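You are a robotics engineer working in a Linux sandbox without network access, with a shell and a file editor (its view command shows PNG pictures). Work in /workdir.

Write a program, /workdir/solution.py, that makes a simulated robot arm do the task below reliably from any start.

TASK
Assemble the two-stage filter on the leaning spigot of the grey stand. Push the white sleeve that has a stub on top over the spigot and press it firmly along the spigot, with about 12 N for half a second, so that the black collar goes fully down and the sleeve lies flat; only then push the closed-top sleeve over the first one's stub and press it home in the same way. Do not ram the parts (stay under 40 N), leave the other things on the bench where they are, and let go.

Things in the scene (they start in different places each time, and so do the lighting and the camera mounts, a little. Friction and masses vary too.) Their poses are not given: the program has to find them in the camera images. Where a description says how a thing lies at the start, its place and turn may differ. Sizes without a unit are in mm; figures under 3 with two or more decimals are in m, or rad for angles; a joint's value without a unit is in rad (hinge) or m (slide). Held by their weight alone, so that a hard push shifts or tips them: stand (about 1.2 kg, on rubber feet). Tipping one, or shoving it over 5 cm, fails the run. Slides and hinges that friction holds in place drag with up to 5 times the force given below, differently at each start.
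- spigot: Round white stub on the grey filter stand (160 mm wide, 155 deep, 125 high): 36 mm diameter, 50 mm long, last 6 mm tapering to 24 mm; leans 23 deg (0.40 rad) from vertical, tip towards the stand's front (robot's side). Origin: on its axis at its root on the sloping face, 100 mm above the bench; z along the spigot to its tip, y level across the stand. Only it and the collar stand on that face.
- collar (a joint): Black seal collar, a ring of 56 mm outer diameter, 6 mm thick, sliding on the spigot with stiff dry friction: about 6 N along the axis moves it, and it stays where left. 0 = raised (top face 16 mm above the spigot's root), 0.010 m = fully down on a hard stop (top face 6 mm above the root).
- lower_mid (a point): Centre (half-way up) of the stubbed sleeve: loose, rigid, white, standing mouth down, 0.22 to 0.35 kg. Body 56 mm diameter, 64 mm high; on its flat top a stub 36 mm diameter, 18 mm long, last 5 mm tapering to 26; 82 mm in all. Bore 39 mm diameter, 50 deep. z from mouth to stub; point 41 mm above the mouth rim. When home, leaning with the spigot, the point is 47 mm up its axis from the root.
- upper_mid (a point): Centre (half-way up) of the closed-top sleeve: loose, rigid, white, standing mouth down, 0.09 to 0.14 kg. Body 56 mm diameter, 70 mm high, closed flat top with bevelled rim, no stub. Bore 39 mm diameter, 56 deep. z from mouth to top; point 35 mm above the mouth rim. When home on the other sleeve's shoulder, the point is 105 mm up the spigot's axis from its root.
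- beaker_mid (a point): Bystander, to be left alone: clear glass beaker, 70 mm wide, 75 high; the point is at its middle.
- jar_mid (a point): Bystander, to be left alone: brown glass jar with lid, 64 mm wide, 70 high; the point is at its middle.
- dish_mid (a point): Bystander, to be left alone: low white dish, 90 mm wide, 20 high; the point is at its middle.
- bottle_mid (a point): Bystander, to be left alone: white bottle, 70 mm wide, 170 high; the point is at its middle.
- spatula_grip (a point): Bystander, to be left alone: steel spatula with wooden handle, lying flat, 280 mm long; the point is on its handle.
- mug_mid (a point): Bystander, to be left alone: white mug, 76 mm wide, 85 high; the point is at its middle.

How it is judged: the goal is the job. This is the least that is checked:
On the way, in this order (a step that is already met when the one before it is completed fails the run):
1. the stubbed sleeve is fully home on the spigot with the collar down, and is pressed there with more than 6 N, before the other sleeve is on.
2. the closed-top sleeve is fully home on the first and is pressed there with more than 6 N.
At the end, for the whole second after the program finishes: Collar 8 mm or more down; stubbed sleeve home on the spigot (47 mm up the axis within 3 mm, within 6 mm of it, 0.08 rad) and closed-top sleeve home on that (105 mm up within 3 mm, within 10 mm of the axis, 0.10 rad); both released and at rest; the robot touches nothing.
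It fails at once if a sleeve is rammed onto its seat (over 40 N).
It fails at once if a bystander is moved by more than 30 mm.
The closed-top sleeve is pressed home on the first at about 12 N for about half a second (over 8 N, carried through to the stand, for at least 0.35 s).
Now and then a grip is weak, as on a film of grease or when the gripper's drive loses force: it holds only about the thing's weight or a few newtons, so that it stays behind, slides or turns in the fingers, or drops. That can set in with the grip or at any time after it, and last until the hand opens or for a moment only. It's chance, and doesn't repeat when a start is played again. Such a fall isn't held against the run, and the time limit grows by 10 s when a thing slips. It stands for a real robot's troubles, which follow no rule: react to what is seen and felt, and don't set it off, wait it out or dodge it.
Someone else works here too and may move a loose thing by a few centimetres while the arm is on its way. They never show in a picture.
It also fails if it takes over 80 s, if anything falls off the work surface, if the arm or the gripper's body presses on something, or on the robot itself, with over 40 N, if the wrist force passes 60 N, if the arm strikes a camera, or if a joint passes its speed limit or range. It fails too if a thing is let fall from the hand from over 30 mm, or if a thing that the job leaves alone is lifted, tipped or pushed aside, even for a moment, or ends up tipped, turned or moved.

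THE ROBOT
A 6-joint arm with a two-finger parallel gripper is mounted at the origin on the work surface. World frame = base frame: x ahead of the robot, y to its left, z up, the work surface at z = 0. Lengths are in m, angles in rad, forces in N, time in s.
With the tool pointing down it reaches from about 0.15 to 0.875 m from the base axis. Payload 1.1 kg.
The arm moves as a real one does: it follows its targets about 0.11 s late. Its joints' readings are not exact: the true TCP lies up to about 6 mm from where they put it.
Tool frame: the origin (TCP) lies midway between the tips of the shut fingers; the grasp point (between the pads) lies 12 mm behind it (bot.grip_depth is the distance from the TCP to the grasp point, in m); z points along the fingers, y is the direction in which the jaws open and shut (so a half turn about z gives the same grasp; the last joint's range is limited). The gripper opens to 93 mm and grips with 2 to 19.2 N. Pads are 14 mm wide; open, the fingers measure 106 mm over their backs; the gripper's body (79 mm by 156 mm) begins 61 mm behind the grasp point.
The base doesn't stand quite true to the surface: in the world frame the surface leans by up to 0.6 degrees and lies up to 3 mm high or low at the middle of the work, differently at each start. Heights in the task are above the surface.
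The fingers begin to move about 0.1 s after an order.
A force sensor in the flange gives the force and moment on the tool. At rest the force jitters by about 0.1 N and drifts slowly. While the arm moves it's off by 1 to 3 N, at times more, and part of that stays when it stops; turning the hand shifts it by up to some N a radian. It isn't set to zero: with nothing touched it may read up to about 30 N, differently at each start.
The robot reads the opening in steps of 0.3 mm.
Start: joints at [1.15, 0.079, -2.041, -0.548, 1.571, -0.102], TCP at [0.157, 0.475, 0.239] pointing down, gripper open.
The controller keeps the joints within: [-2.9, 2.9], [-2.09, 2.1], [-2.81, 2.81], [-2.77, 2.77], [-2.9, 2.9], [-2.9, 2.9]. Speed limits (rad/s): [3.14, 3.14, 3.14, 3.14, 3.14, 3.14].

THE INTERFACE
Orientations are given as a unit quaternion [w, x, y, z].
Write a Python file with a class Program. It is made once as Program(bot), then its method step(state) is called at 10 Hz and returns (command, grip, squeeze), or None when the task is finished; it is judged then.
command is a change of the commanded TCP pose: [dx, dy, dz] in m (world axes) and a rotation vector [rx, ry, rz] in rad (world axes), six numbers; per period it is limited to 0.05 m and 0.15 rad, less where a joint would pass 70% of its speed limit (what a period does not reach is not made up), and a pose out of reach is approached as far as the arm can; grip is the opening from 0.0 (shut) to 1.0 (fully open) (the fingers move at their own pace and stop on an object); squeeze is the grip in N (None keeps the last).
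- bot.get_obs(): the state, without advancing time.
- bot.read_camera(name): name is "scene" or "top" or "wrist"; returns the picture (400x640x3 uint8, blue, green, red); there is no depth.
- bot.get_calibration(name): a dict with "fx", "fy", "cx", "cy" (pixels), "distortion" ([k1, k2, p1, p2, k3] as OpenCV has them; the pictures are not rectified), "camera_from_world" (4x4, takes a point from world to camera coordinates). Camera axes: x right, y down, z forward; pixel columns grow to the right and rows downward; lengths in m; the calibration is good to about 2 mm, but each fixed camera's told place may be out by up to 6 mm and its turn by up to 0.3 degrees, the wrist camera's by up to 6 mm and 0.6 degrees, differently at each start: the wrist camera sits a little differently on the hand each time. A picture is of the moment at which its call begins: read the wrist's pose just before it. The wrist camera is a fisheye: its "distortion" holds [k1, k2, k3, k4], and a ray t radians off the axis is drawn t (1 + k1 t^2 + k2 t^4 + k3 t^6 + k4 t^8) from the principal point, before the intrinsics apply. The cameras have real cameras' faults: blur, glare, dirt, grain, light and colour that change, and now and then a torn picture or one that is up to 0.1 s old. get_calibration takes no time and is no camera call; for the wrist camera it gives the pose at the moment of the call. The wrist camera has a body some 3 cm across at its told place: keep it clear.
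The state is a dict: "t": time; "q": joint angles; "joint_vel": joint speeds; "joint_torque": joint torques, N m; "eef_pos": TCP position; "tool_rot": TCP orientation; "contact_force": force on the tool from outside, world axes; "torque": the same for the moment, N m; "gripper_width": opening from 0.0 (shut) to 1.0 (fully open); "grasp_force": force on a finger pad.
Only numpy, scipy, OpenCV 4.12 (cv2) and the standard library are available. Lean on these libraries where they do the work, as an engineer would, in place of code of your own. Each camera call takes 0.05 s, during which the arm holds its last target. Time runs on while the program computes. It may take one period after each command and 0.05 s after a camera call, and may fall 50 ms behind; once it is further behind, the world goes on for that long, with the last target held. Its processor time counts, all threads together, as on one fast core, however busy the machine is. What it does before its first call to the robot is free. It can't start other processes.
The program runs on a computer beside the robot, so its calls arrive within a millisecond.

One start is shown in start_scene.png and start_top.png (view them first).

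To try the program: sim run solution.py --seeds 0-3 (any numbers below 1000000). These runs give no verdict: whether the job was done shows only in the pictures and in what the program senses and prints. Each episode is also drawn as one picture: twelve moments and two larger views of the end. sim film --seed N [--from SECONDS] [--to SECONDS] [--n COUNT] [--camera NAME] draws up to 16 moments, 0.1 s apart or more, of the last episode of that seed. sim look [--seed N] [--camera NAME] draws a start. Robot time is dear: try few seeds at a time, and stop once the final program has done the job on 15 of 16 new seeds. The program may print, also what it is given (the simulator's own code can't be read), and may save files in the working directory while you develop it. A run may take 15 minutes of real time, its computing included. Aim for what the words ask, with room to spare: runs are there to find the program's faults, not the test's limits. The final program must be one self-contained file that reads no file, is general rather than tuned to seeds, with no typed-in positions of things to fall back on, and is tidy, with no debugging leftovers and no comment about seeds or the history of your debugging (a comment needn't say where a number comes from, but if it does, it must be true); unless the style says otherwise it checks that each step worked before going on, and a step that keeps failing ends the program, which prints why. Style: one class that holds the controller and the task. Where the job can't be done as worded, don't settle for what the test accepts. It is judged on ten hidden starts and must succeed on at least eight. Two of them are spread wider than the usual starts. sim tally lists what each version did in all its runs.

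View /workdir/start_scene.png

View /workdir/start_top.png

```bash
cd /workdir; ls -la; sim --help; sim run --help; sim look --help; sim film --help; nproc; python3 -c "import numpy,scipy,cv2;print(numpy.__version__,scipy.__version__,cv2.__version__)"
```

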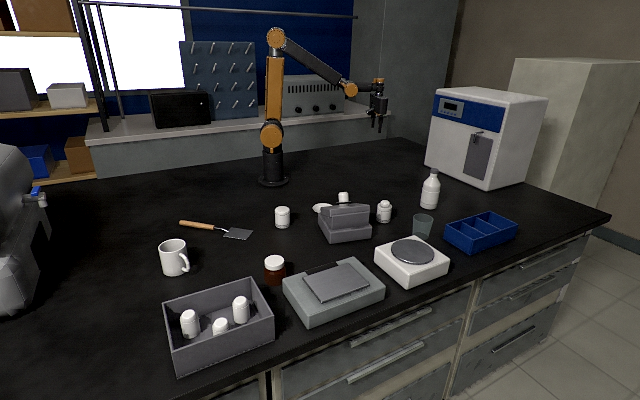

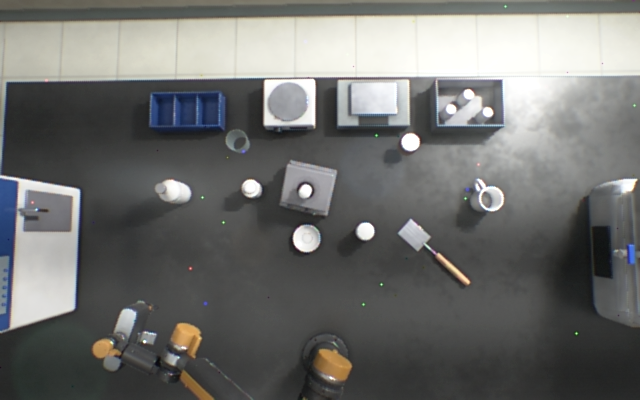

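```text
total 652
drwxr-xr-x  3 agent agent   4096 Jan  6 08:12 .
drwxr-xr-x 23 root  root    4096 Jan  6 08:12 ..
drwxr-xr-x  2 agent agent   4096 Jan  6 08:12 pics
-rw-r--r--  1 agent agent 388864 Jan  1  1970 start_scene.png
-rw-r--r--  1 agent agent 263021 Jan  1  1970 start_top.png
usage: sim [-h] {run,look,film,tally} ...

positional arguments:
  {run,look,film,tally}

options:
  -h, --help            show this help message and exit
usage: sim run [-h] [--seeds SEEDS] [--film] program

positional arguments:
  program

options:
  -h, --help     show this help message and exit
  --seeds SEEDS
  --film
usage: sim look [-h] [--seed SEED] [--camera CAMERA]

options:
  -h, --help       show this help message and exit
  --seed SEED
  --camera CAMERA
usage: sim film [-h] [--seed SEED] [--from START] [--to STOP] [--n N]
                [--camera CAMERA]

options:
  -h, --help       show this help message and exit
  --seed SEED
  --from START
  --to STOP
  --n N
  --camera CAMERA
4
2.3.5 1.16.1 4.12.0
```

```bash
cd /workdir; for s in 1 2 3 4 5 6; do sim look --seed $s --camera top; done; sim look --seed 1 --camera wrist; sim look --seed 1 --camera scene; ls pics
```

```text
picture: /workdir/pics/look_1.png
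picture: /workdir/pics/look_2.png
picture: /workdir/pics/look_3.png
picture: /workdir/pics/look_4.png
picture: /workdir/pics/look_5.png
picture: /workdir/pics/look_6.png
picture: /workdir/pics/look_7.png
picture: /workdir/pics/look_8.png
look_1.png
look_2.png
look_3.png
look_4.png
look_5.png
look_6.png
look_7.png
look_8.png
```

```bash
cd /workdir; python3 -c "
import cv2,numpy as np
I=[cv2.imread(f'pics/look_{i}.png') for i in range(1,9)]
print([i.shape for i in I])
cv2.imwrite('m.png',np.vstack([np.hstack(I[i:i+2]) for i in range(0,8,2)]))"
```

View /workdir/m.png

```text
[(400, 640, 3), (400, 640, 3), (400, 640, 3), (400, 640, 3), (400, 640, 3), (400, 640, 3), (400, 640, 3), (400, 640, 3)]
```

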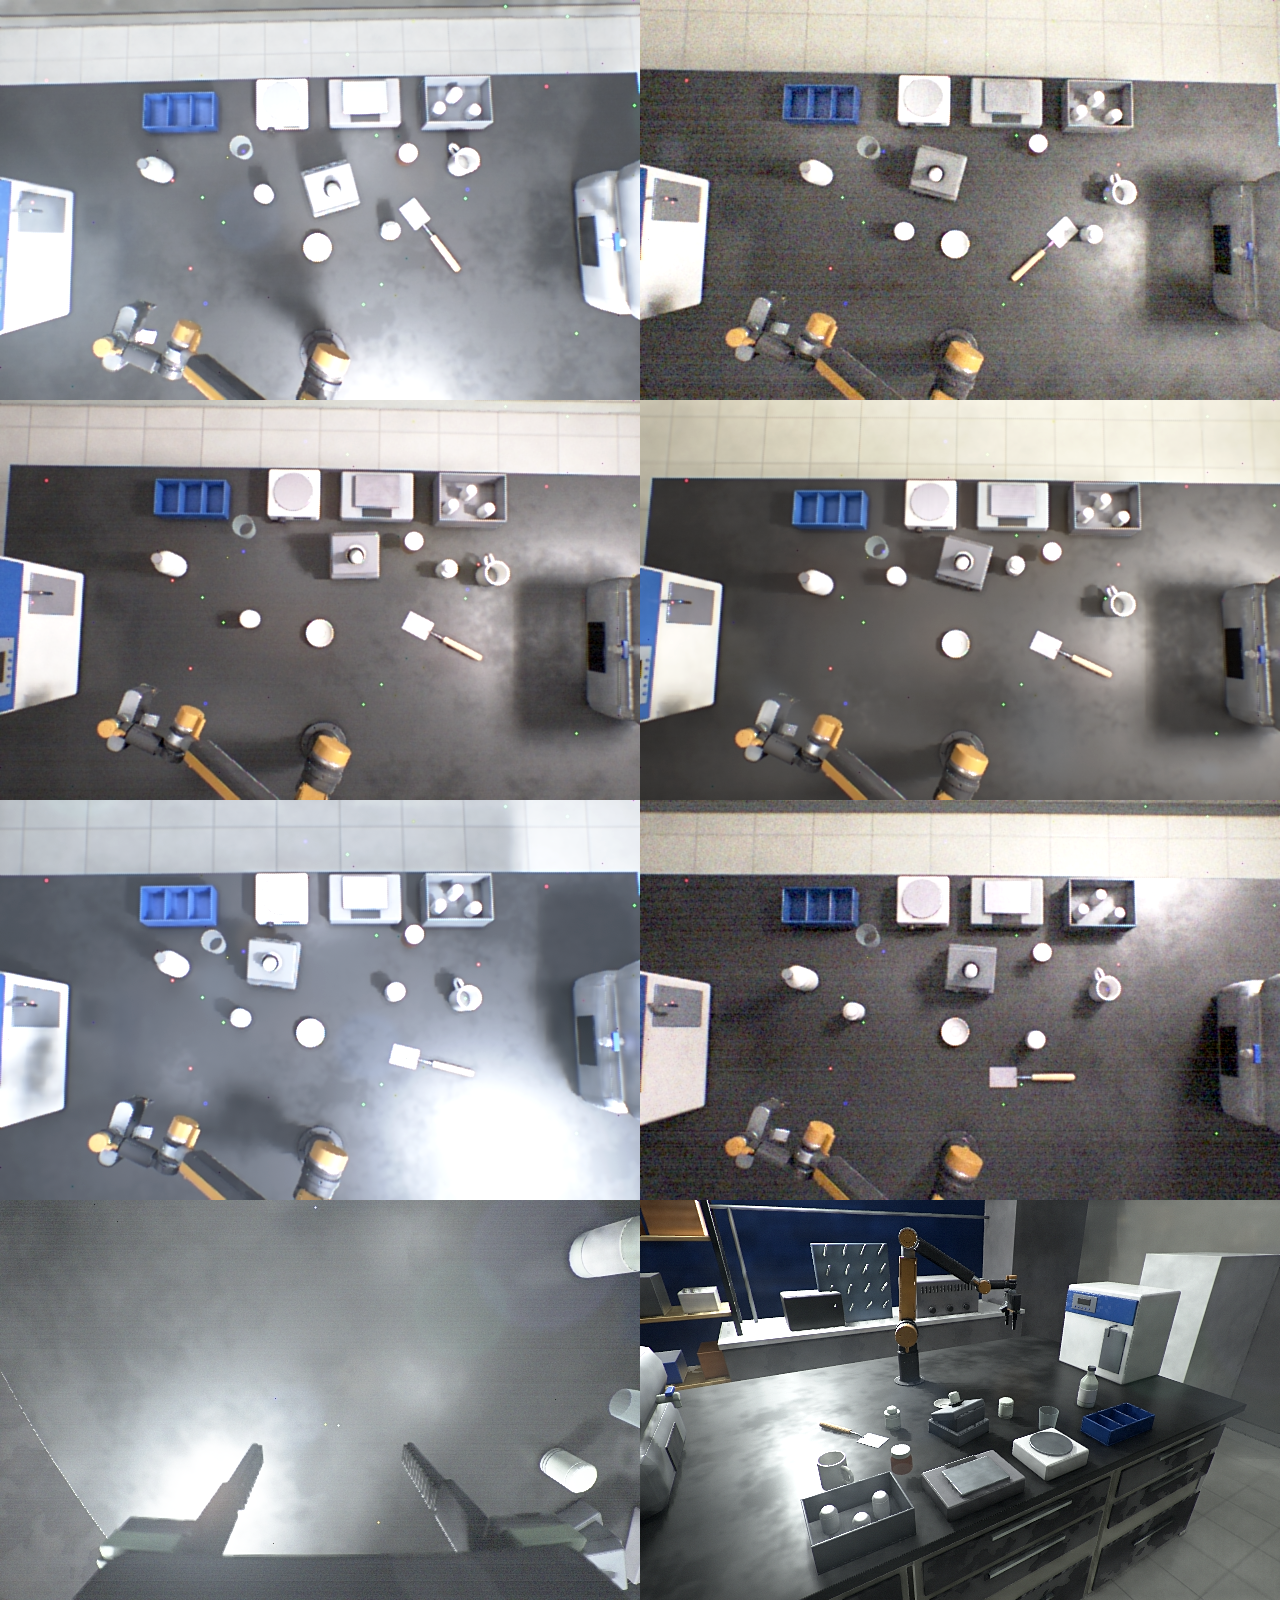

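```bash
cd /workdir; mkdir -p d; cat > probe0.py <<'E'
import numpy as np, cv2, pickle, time, os
from scipy.spatial.transform import Rotation as Ro
np.set_printoptions(precision=4,suppress=True)
class Program:
    def __init__(s,bot):
        s.bot=bot
    def step(s,st):
        b=s.bot
        print(st, b.grip_depth)
        for n in ('top','scene','wrist'): print(n,b.get_calibration(n))
        T=np.eye(4);T[:3,:3]=Ro.from_quat(st['tool_rot'],scalar_first=True).as_matrix();T[:3,3]=st['eef_pos']
        print(T); print(np.linalg.inv(np.array(b.get_calibration('wrist')['camera_from_world'])@T))
        for n in ('top','scene'): print(np.linalg.inv(b.get_calibration(n)['camera_from_world']))
        print(os.getcwd())
        return None
E
sim run probe0.py --seeds 1
```

```text
seed 1: ran (1.3 s)
  peaks (forces smoothed over 0.04 s; joint_speed as a share of its limit): {'wrist_N': 0.03, 'joint_speed': 0.0}
  printed:
    {'t': 0.0, 'q': array([ 1.1497,  0.0789, -2.0406, -0.5476,  1.5708, -0.1023]), 'joint_vel': array([-0.0006, -0.0037, -0.0015,  0.    ,  0.0033,  0.0022]), 'joint_torque': array([ -0.0806, -12.3283,   9.6116,  -1.6728,  -0.0023,   0.0032]), 'eef_pos': array([0.1566, 0.4746, 0.2383]), 'tool_rot': array([ 0.0003,  0.8104,  0.5859, -0.0005]), 'contact_force': array([  1.4704, -10.5089,  -4.6198]), 'torque': array([-0.1059,  0.0432, -0.1174]), 'grasp_force': 0.0, 'gripper_width': 1.000343642611684} 0.0115
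    top {'fx': 392.82, 'fy': 392.22, 'cx': 321.86, 'cy': 203.25, 'distortion': array([-0.0536,  0.0599,  0.0004,  0.0013, -0.0205]), 'camera_from_world': array([[-0.0201, -0.9998, -0.0021,  0.0102],
           [-0.9964,  0.0202, -0.0819,  0.4906],
           [ 0.0819,  0.0004, -0.9966,  1.2997],
           [ 0.    ,  0.    ,  0.    ,  1.    ]])}
    scene {'fx': 343.48333333333335, 'fy': 343.48333333333335, 'cx': 319.5, 'cy': 199.5, 'distortion': array([-0.,  0.,  0.,  0.,  0.]), 'camera_from_world': array([[ 0.4998,  0.8661,  0.0042, -0.2459],
           [ 0.3642, -0.2057, -0.9083, -0.0958],
           [-0.7858,  0.4555, -0.4183,  1.6852],
           [ 0.    ,  0.    ,  0.    ,  1.    ]])}
    wrist {'fx': 237.05, 'fy': 237.6, 'cx': 319.5, 'cy': 199.5, 'distortion': array([0.3497, 0.0012, 0.    , 0.    ]), 'camera_from_world': array([[ 0.9492, -0.3147, -0.0003,  0.014 ],
           [-0.3004, -0.9063,  0.2972,  0.4375],
           [-0.0938, -0.282 , -0.9548,  0.5358],
           [ 0.    ,  0.    ,  0.    ,  1.    ]])}
    [[ 0.3134  0.9496 -0.0004  0.1566]
     [ 0.9496 -0.3134 -0.001   0.4746]
     [-0.0011 -0.0001 -1.      0.2383]
     [ 0.      0.      0.      1.    ]]
    [[-0.0014 -0.9551 -0.2962  0.077 ]
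     [ 1.     -0.0013 -0.0006 -0.013 ]
     [ 0.0002 -0.2962  0.9551 -0.1434]
     [ 0.      0.      0.      1.    ]]
    [[-0.0201 -0.9964  0.0819  0.3825]
     [-0.9998  0.0202  0.0004 -0.0003]
     [-0.0021 -0.0819 -0.9966  1.3356]
     [ 0.      0.      0.      1.    ]]
    [[ 0.4998  0.3642 -0.7858  1.482 ]
     [ 0.8661 -0.2057  0.4555 -0.5744]
     [ 0.0042 -0.9083 -0.4183  0.6189]
     [ 0.      0.      0.      1.    ]]
    /workdir
1 run
```

```bash
cd /workdir; cat > probe1.py <<'E'
import numpy as np, cv2, pickle, time, os
from scipy.spatial.transform import Rotation as Ro
np.set_printoptions(precision=4,suppress=True)
def down(yaw,tilt=0): return Ro.from_euler('z',yaw)*Ro.from_euler('y',-tilt)*Ro.from_euler('x',np.pi)
class Program:
    def __init__(s,bot):
        s.bot=bot; s.g=s.run(); s.rec=[]; s.grip=1.; s.log=[]
    def step(s,st):
        s.st=st; s.log.append(st)
        try: return next(s.g)
        except StopIteration:
            pickle.dump((s.rec,s.log),open(f'd/p1_{len(os.listdir("d")):02d}.pkl','wb')); return None
    def snap(s,n):
        o=s.bot.get_obs(); c=s.bot.get_calibration(n); s.rec.append((n,o,c,s.bot.read_camera(n)))
    def move(s,p,R,T):
        p0,R0=s.p,s.R; rv=(R*R0.inv()).as_rotvec(); n=int(T*10); a0=0
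        for i in range(1,n+1):
            u=i/n; a=u*u*(3-2*u)
            yield np.r_[(np.array(p)-p0)*(a-a0),rv*(a-a0)],s.grip,19
            a0=a
        s.p,s.R=np.array(p),R
        for i in range(5): yield np.zeros(6),s.grip,19
        print(s.st['t'],s.st['eef_pos']-p,(Ro.from_quat(s.st['tool_rot'],scalar_first=True)*R.inv()).as_rotvec(),s.st['contact_force'])
    def run(s):
        s.p=s.st['eef_pos'].copy(); s.R=Ro.from_quat(s.st['tool_rot'],scalar_first=True)
        for n in ('top','top','top','scene','scene','wrist'): s.snap(n)
        yield from s.move([.40,.2,.28],down(0,.3),2); s.snap('wrist')
        yield from s.move([.42,0,.33],down(0,.3),1); s.snap('wrist')
        yield from s.move([.40,-.2,.28],down(0,.3),1); s.snap('wrist')
        yield from s.move([.50,0,.22],down(0,.4),1); s.snap('wrist')
        s.grip=0
        yield from s.move([.50,0,.22],down(0,.4),1); s.snap('wrist')
E
sim run probe1.py --seeds 1-6
```

```text
seed 1: ran (10.35 s)
  peaks (forces smoothed over 0.04 s; joint_speed as a share of its limit): {'wrist_N': 0.82, 'joint_speed': 0.26}
  printed:
    2.8 [-0.      0.0003  0.0003] [-0.0001 -0.0012  0.0002] [-5.3487 -9.5582 -6.0083]
    4.35 [0.0001 0.0002 0.0001] [-0.0001 -0.0009 -0.0001] [-5.637  -9.5117 -5.6768]
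    5.9 [0.0002 0.0005 0.0005] [-0.0004 -0.0015  0.0007] [-5.2687 -9.9094 -5.3741]
    7.45 [ 0.     -0.0001  0.0004] [-0.0001 -0.0013 -0.0007] [ -5.4964 -10.8372  -6.0648]
    9.0 [0.0001 0.0002 0.0002] [-0.0001 -0.001  -0.    ] [ -5.4227 -10.8795  -5.3377]
seed 2: ran (10.35 s)
  peaks (forces smoothed over 0.04 s; joint_speed as a share of its limit): {'wrist_N': 0.84, 'joint_speed': 0.26}
  printed:
    2.8 [-0.      0.0003  0.0003] [-0.0001 -0.0011  0.0002] [ -2.4105  -4.6447 -15.8607]
    4.35 [0.     0.0002 0.0001] [-0.0001 -0.0009 -0.0001] [ -1.9692  -5.0047 -15.3203]
    5.9 [0.0001 0.0005 0.0005] [-0.0004 -0.0015  0.0007] [ -2.7683  -4.6166 -15.1125]
    7.45 [ 0.     -0.0001  0.0003] [-0.0001 -0.0013 -0.0007] [ -3.2923  -4.8478 -15.6252]
    9.0 [0.0001 0.0002 0.0002] [-0.0001 -0.001  -0.    ] [ -2.6874  -5.1064 -15.6886]
seed 3: ran (10.35 s)
  peaks (forces smoothed over 0.04 s; joint_speed as a share of its limit): {'wrist_N': 0.83, 'joint_speed': 0.26}
  printed:
    2.8 [-0.      0.0003  0.0003] [-0.0001 -0.0011  0.0002] [ 5.1911 -2.3294 -0.3501]
    4.35 [0.     0.0002 0.0001] [-0.0001 -0.0009 -0.    ] [ 4.6284 -1.3025  0.3681]
    5.9 [0.0001 0.0005 0.0005] [-0.0004 -0.0015  0.0007] [ 5.4739 -1.2541  0.4631]
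    7.45 [ 0.     -0.0001  0.0003] [-0.0001 -0.0013 -0.0007] [ 5.2313 -1.9771  0.6721]
    9.0 [0.0001 0.0002 0.0002] [-0.0001 -0.001  -0.    ] [ 5.6691 -1.9317  0.2159]
seed 4: ran (10.35 s)
  peaks (forces smoothed over 0.04 s; joint_speed as a share of its limit): {'wrist_N': 0.85, 'joint_speed': 0.26}
  printed:
    2.8 [0.0002 0.0007 0.0008] [-0.0002 -0.0023  0.0002] [-13.1419   3.3293  -4.1017]
    4.35 [0.0002 0.0006 0.0007] [-0.0002 -0.0021 -0.0001] [-13.0218   2.9005  -4.7387]
    5.9 [0.0003 0.0009 0.001 ] [-0.0005 -0.0027  0.0006] [-12.8513   3.1752  -4.6737]
    7.45 [0.0002 0.0003 0.0009] [-0.0002 -0.0025 -0.0007] [-12.683    2.8494  -4.9741]
    9.0 [0.0003 0.0006 0.0007] [-0.0002 -0.0022 -0.0001] [-12.0692   2.7968  -5.4444]
seed 5: ran (10.35 s)
  peaks (forces smoothed over 0.04 s; joint_speed as a share of its limit): {'wrist_N': 0.84, 'joint_speed': 0.26}
  printed:
    2.8 [0.0002 0.0007 0.0008] [-0.0002 -0.0023  0.0002] [  3.3493 -14.0264  -1.9179]
    4.35 [0.0002 0.0006 0.0006] [-0.0002 -0.002  -0.0001] [  3.8245 -13.9111  -1.9425]
    5.9 [0.0003 0.0009 0.001 ] [-0.0005 -0.0026  0.0006] [  4.4032 -14.4895  -2.3425]
    7.45 [0.0002 0.0003 0.0009] [-0.0002 -0.0024 -0.0007] [  2.6275 -14.6541  -2.5555]
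    9.0 [0.0003 0.0006 0.0007] [-0.0002 -0.0021 -0.0001] [  3.1646 -14.315   -2.5197]
seed 6: ran (10.35 s)
  peaks (forces smoothed over 0.04 s; joint_speed as a share of its limit): {'wrist_N': 0.86, 'joint_speed': 0.26}
  printed:
    2.8 [0.0002 0.0007 0.001 ] [-0.0003 -0.0026  0.0002] [-2.7653 10.4636  2.5855]
    4.35 [0.0002 0.0006 0.0008] [-0.0003 -0.0024 -0.0001] [-3.0394 10.8161  2.6238]
    5.9 [0.0003 0.0009 0.0012] [-0.0005 -0.003   0.0006] [-2.733  10.2387  2.7874]
    7.45 [0.0002 0.0003 0.0011] [-0.0002 -0.0028 -0.0008] [-3.5298  9.9297  3.7867]
    9.0 [0.0003 0.0006 0.0009] [-0.0002 -0.0025 -0.0001] [-3.2084 10.4934  3.6677]
seed 1 drawn, picture: /workdir/pics/film_7_1.png
seed 2 drawn, picture: /workdir/pics/film_7_2.png
seed 3 drawn, picture: /workdir/pics/film_7_3.png
seed 4 drawn, picture: /workdir/pics/film_7_4.png
seed 5 drawn, picture: /workdir/pics/film_7_5.png
seed 6 drawn, picture: /workdir/pics/film_7_6.png
6 run
```

```bash
cd /workdir; python3 -c "
import cv2,numpy as np,pickle,glob
F=[pickle.load(open(f,'rb'))[0] for f in sorted(glob.glob('d/p1*'))]
cv2.imwrite('m.png',np.vstack([np.hstack([r[i][3] for i in (7,9,10)]) for r in F[:3]]))
cv2.imwrite('m2.png',np.vstack([np.hstack([r[i][3] for i in (7,9,10)]) for r in F[3:]]))
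for r in F: print(r[0][2]['fx'],r[7][2]['fx'],r[7][2]['distortion'],r[7][2]['cx'])
"
```

View /workdir/m.png

View /workdir/m2.png

```text
392.82 237.05 [0.3497 0.0012 0.     0.    ] 319.5
392.82 237.05 [0.3497 0.0012 0.     0.    ] 319.5
392.82 237.05 [0.3497 0.0012 0.     0.    ] 319.5
392.82 237.05 [0.3497 0.0012 0.     0.    ] 319.5
392.82 237.05 [0.3497 0.0012 0.     0.    ] 319.5
392.82 237.05 [0.3497 0.0012 0.     0.    ] 319.5
```

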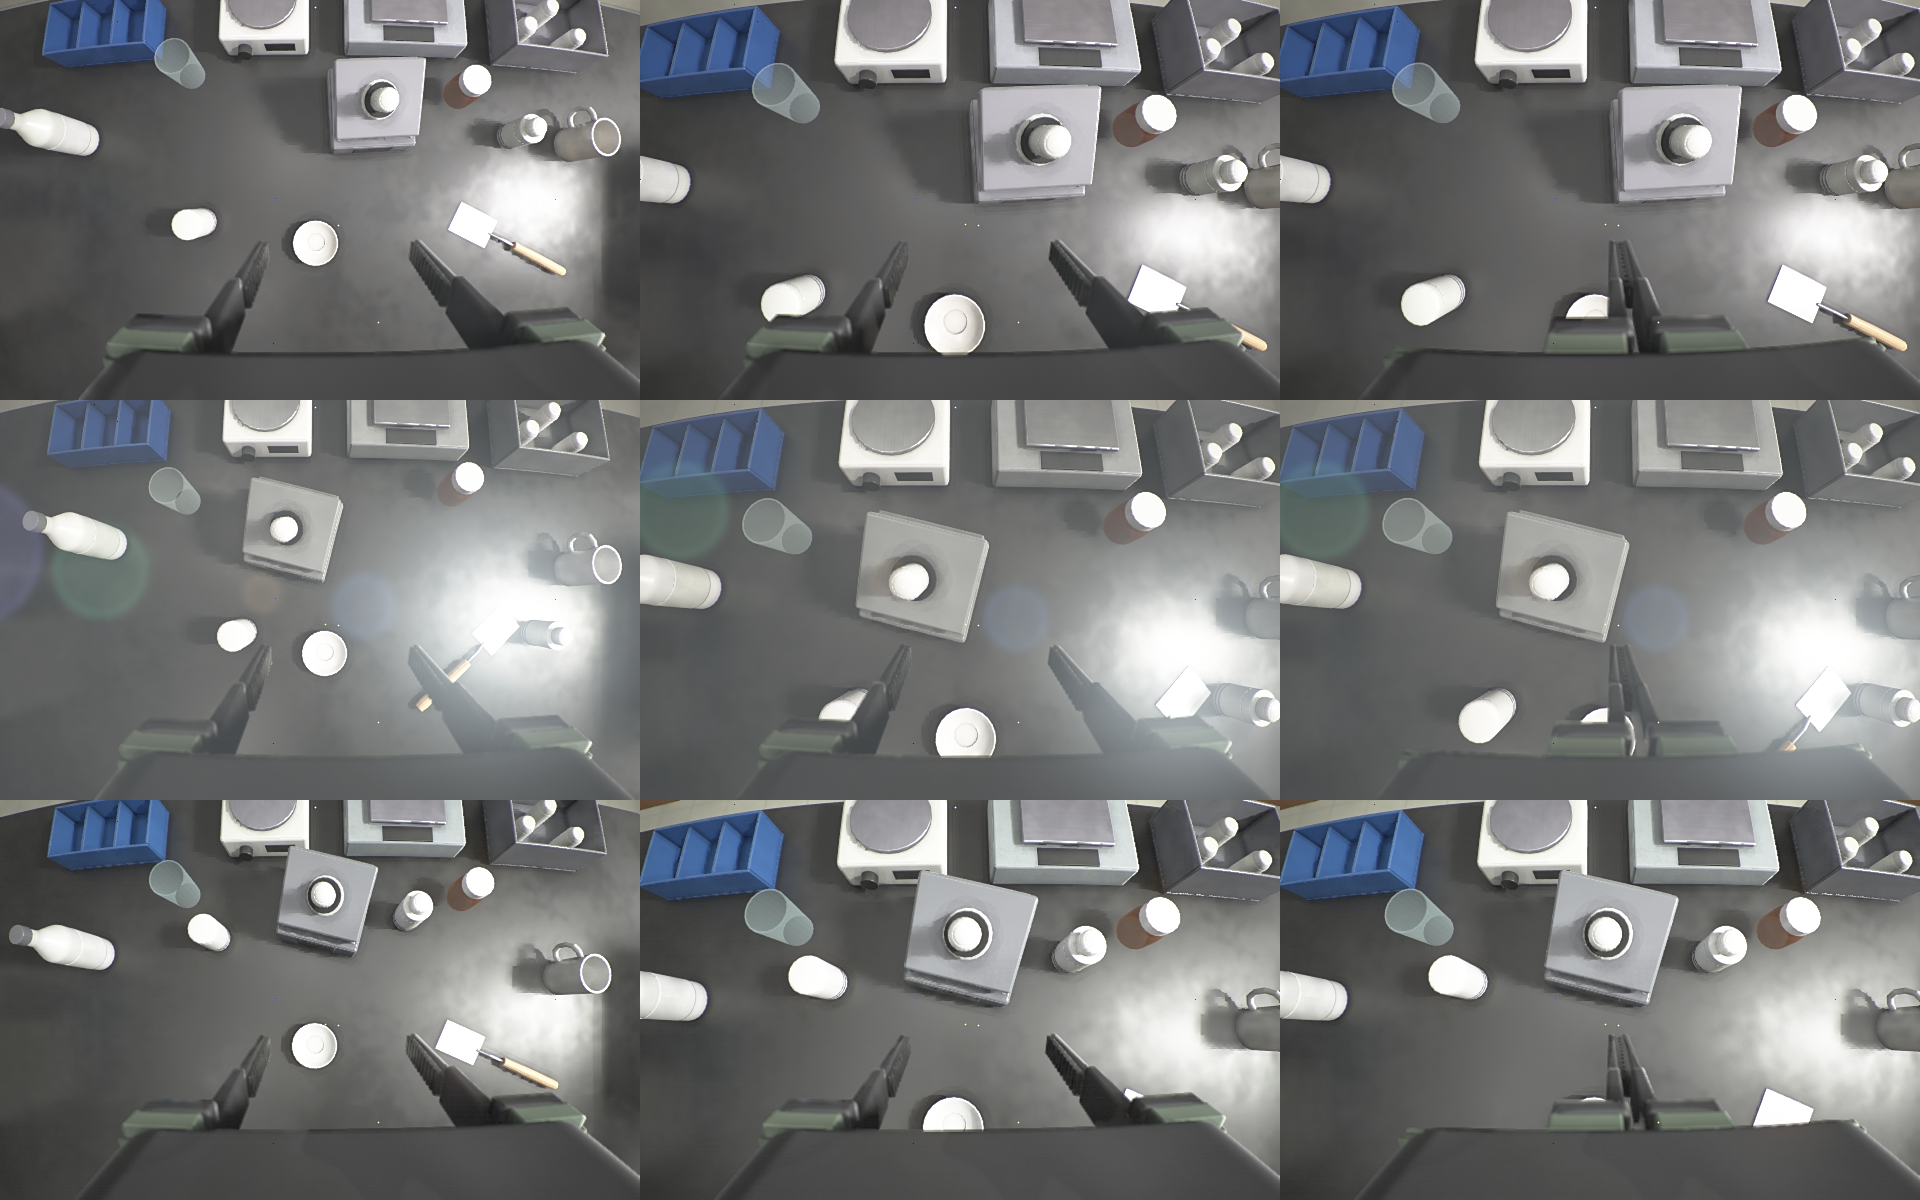

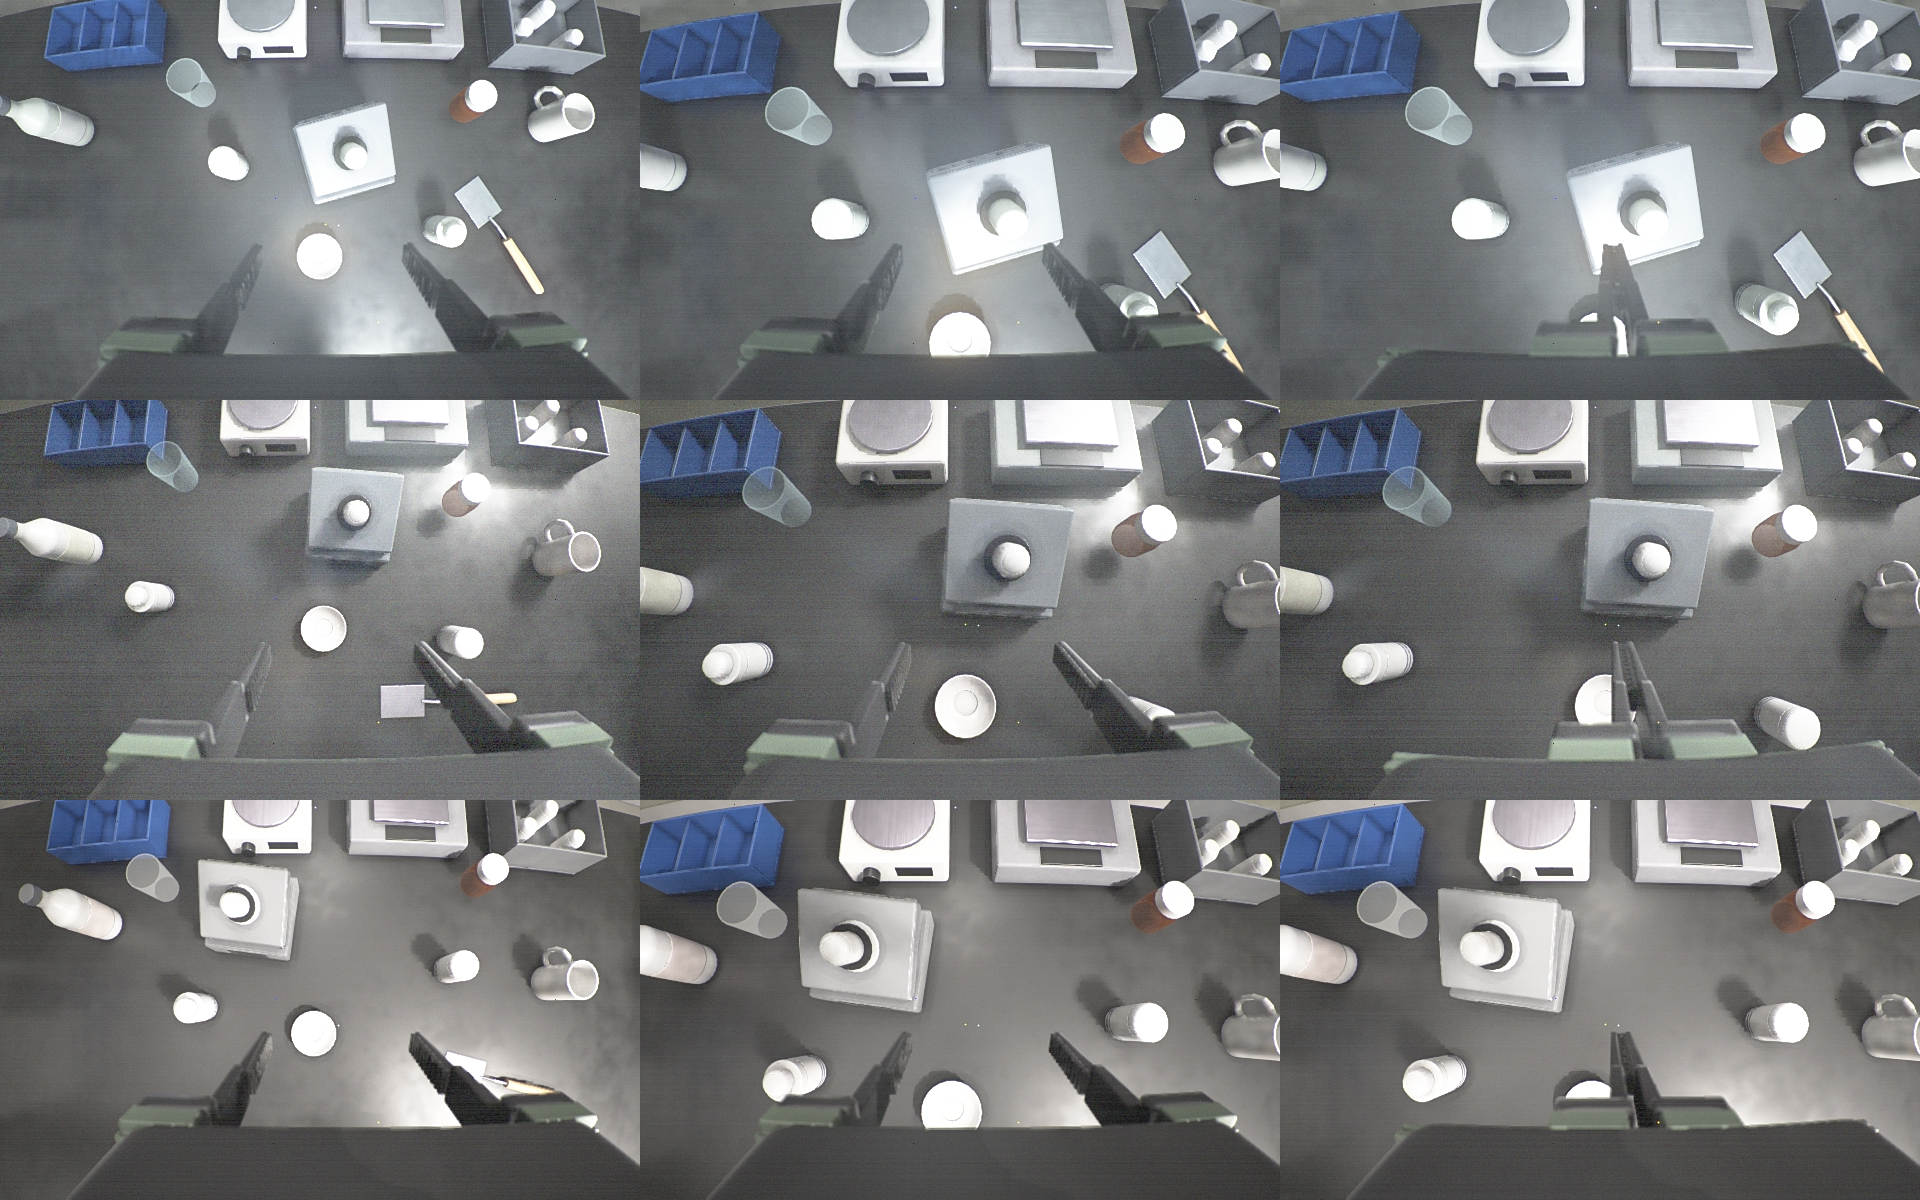

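```bash
cd /workdir; cat > t.py <<'E'
import cv2,numpy as np,pickle,glob
from scipy.spatial.transform import Rotation as Ro
np.set_printoptions(precision=4,suppress=True)
F=[pickle.load(open(f,'rb'))[0] for f in sorted(glob.glob('d/p1*'))]
def z(i,j,x,y,w=200,k=3): return cv2.resize(F[i][j][3][y:y+w,x:x+w],None,fx=k,fy=k,interpolation=cv2.INTER_CUBIC)
for r in F:
    st=r[7][1];T=np.eye(4);T[:3,:3]=Ro.from_quat(st['tool_rot'],scalar_first=True).as_matrix();T[:3,3]=st['eef_pos']
    M=np.linalg.inv(r[7][2]['camera_from_world']@T); print(M[:3,3],Ro.from_matrix(M[:3,:3]).as_rotvec())
cv2.imwrite('m.png',np.vstack([np.hstack([z(2,9,260,40),z(5,9,120,60),z(4,9,20,150)]),np.hstack([z(0,8,100,20),z(2,6,380,40),z(0,3,290,160,100,6)])]))
cv2.imwrite('m2.png',np.vstack([np.hstack([r[i][3] for i in (3,6,8)]) for r in F[:3]]))
E
python3 t.py
```

View /workdir/m.png

View /workdir/m2.png

```text
[ 0.077  -0.013  -0.1434] [-0.2357 -0.2363  1.5592]
[ 0.077  -0.013  -0.1434] [-0.2357 -0.2363  1.5592]
[ 0.077  -0.013  -0.1434] [-0.2357 -0.2363  1.5592]
[ 0.077  -0.013  -0.1434] [-0.2357 -0.2363  1.5592]
[ 0.077  -0.013  -0.1434] [-0.2357 -0.2363  1.5592]
[ 0.077  -0.013  -0.1434] [-0.2357 -0.2363  1.5592]
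```

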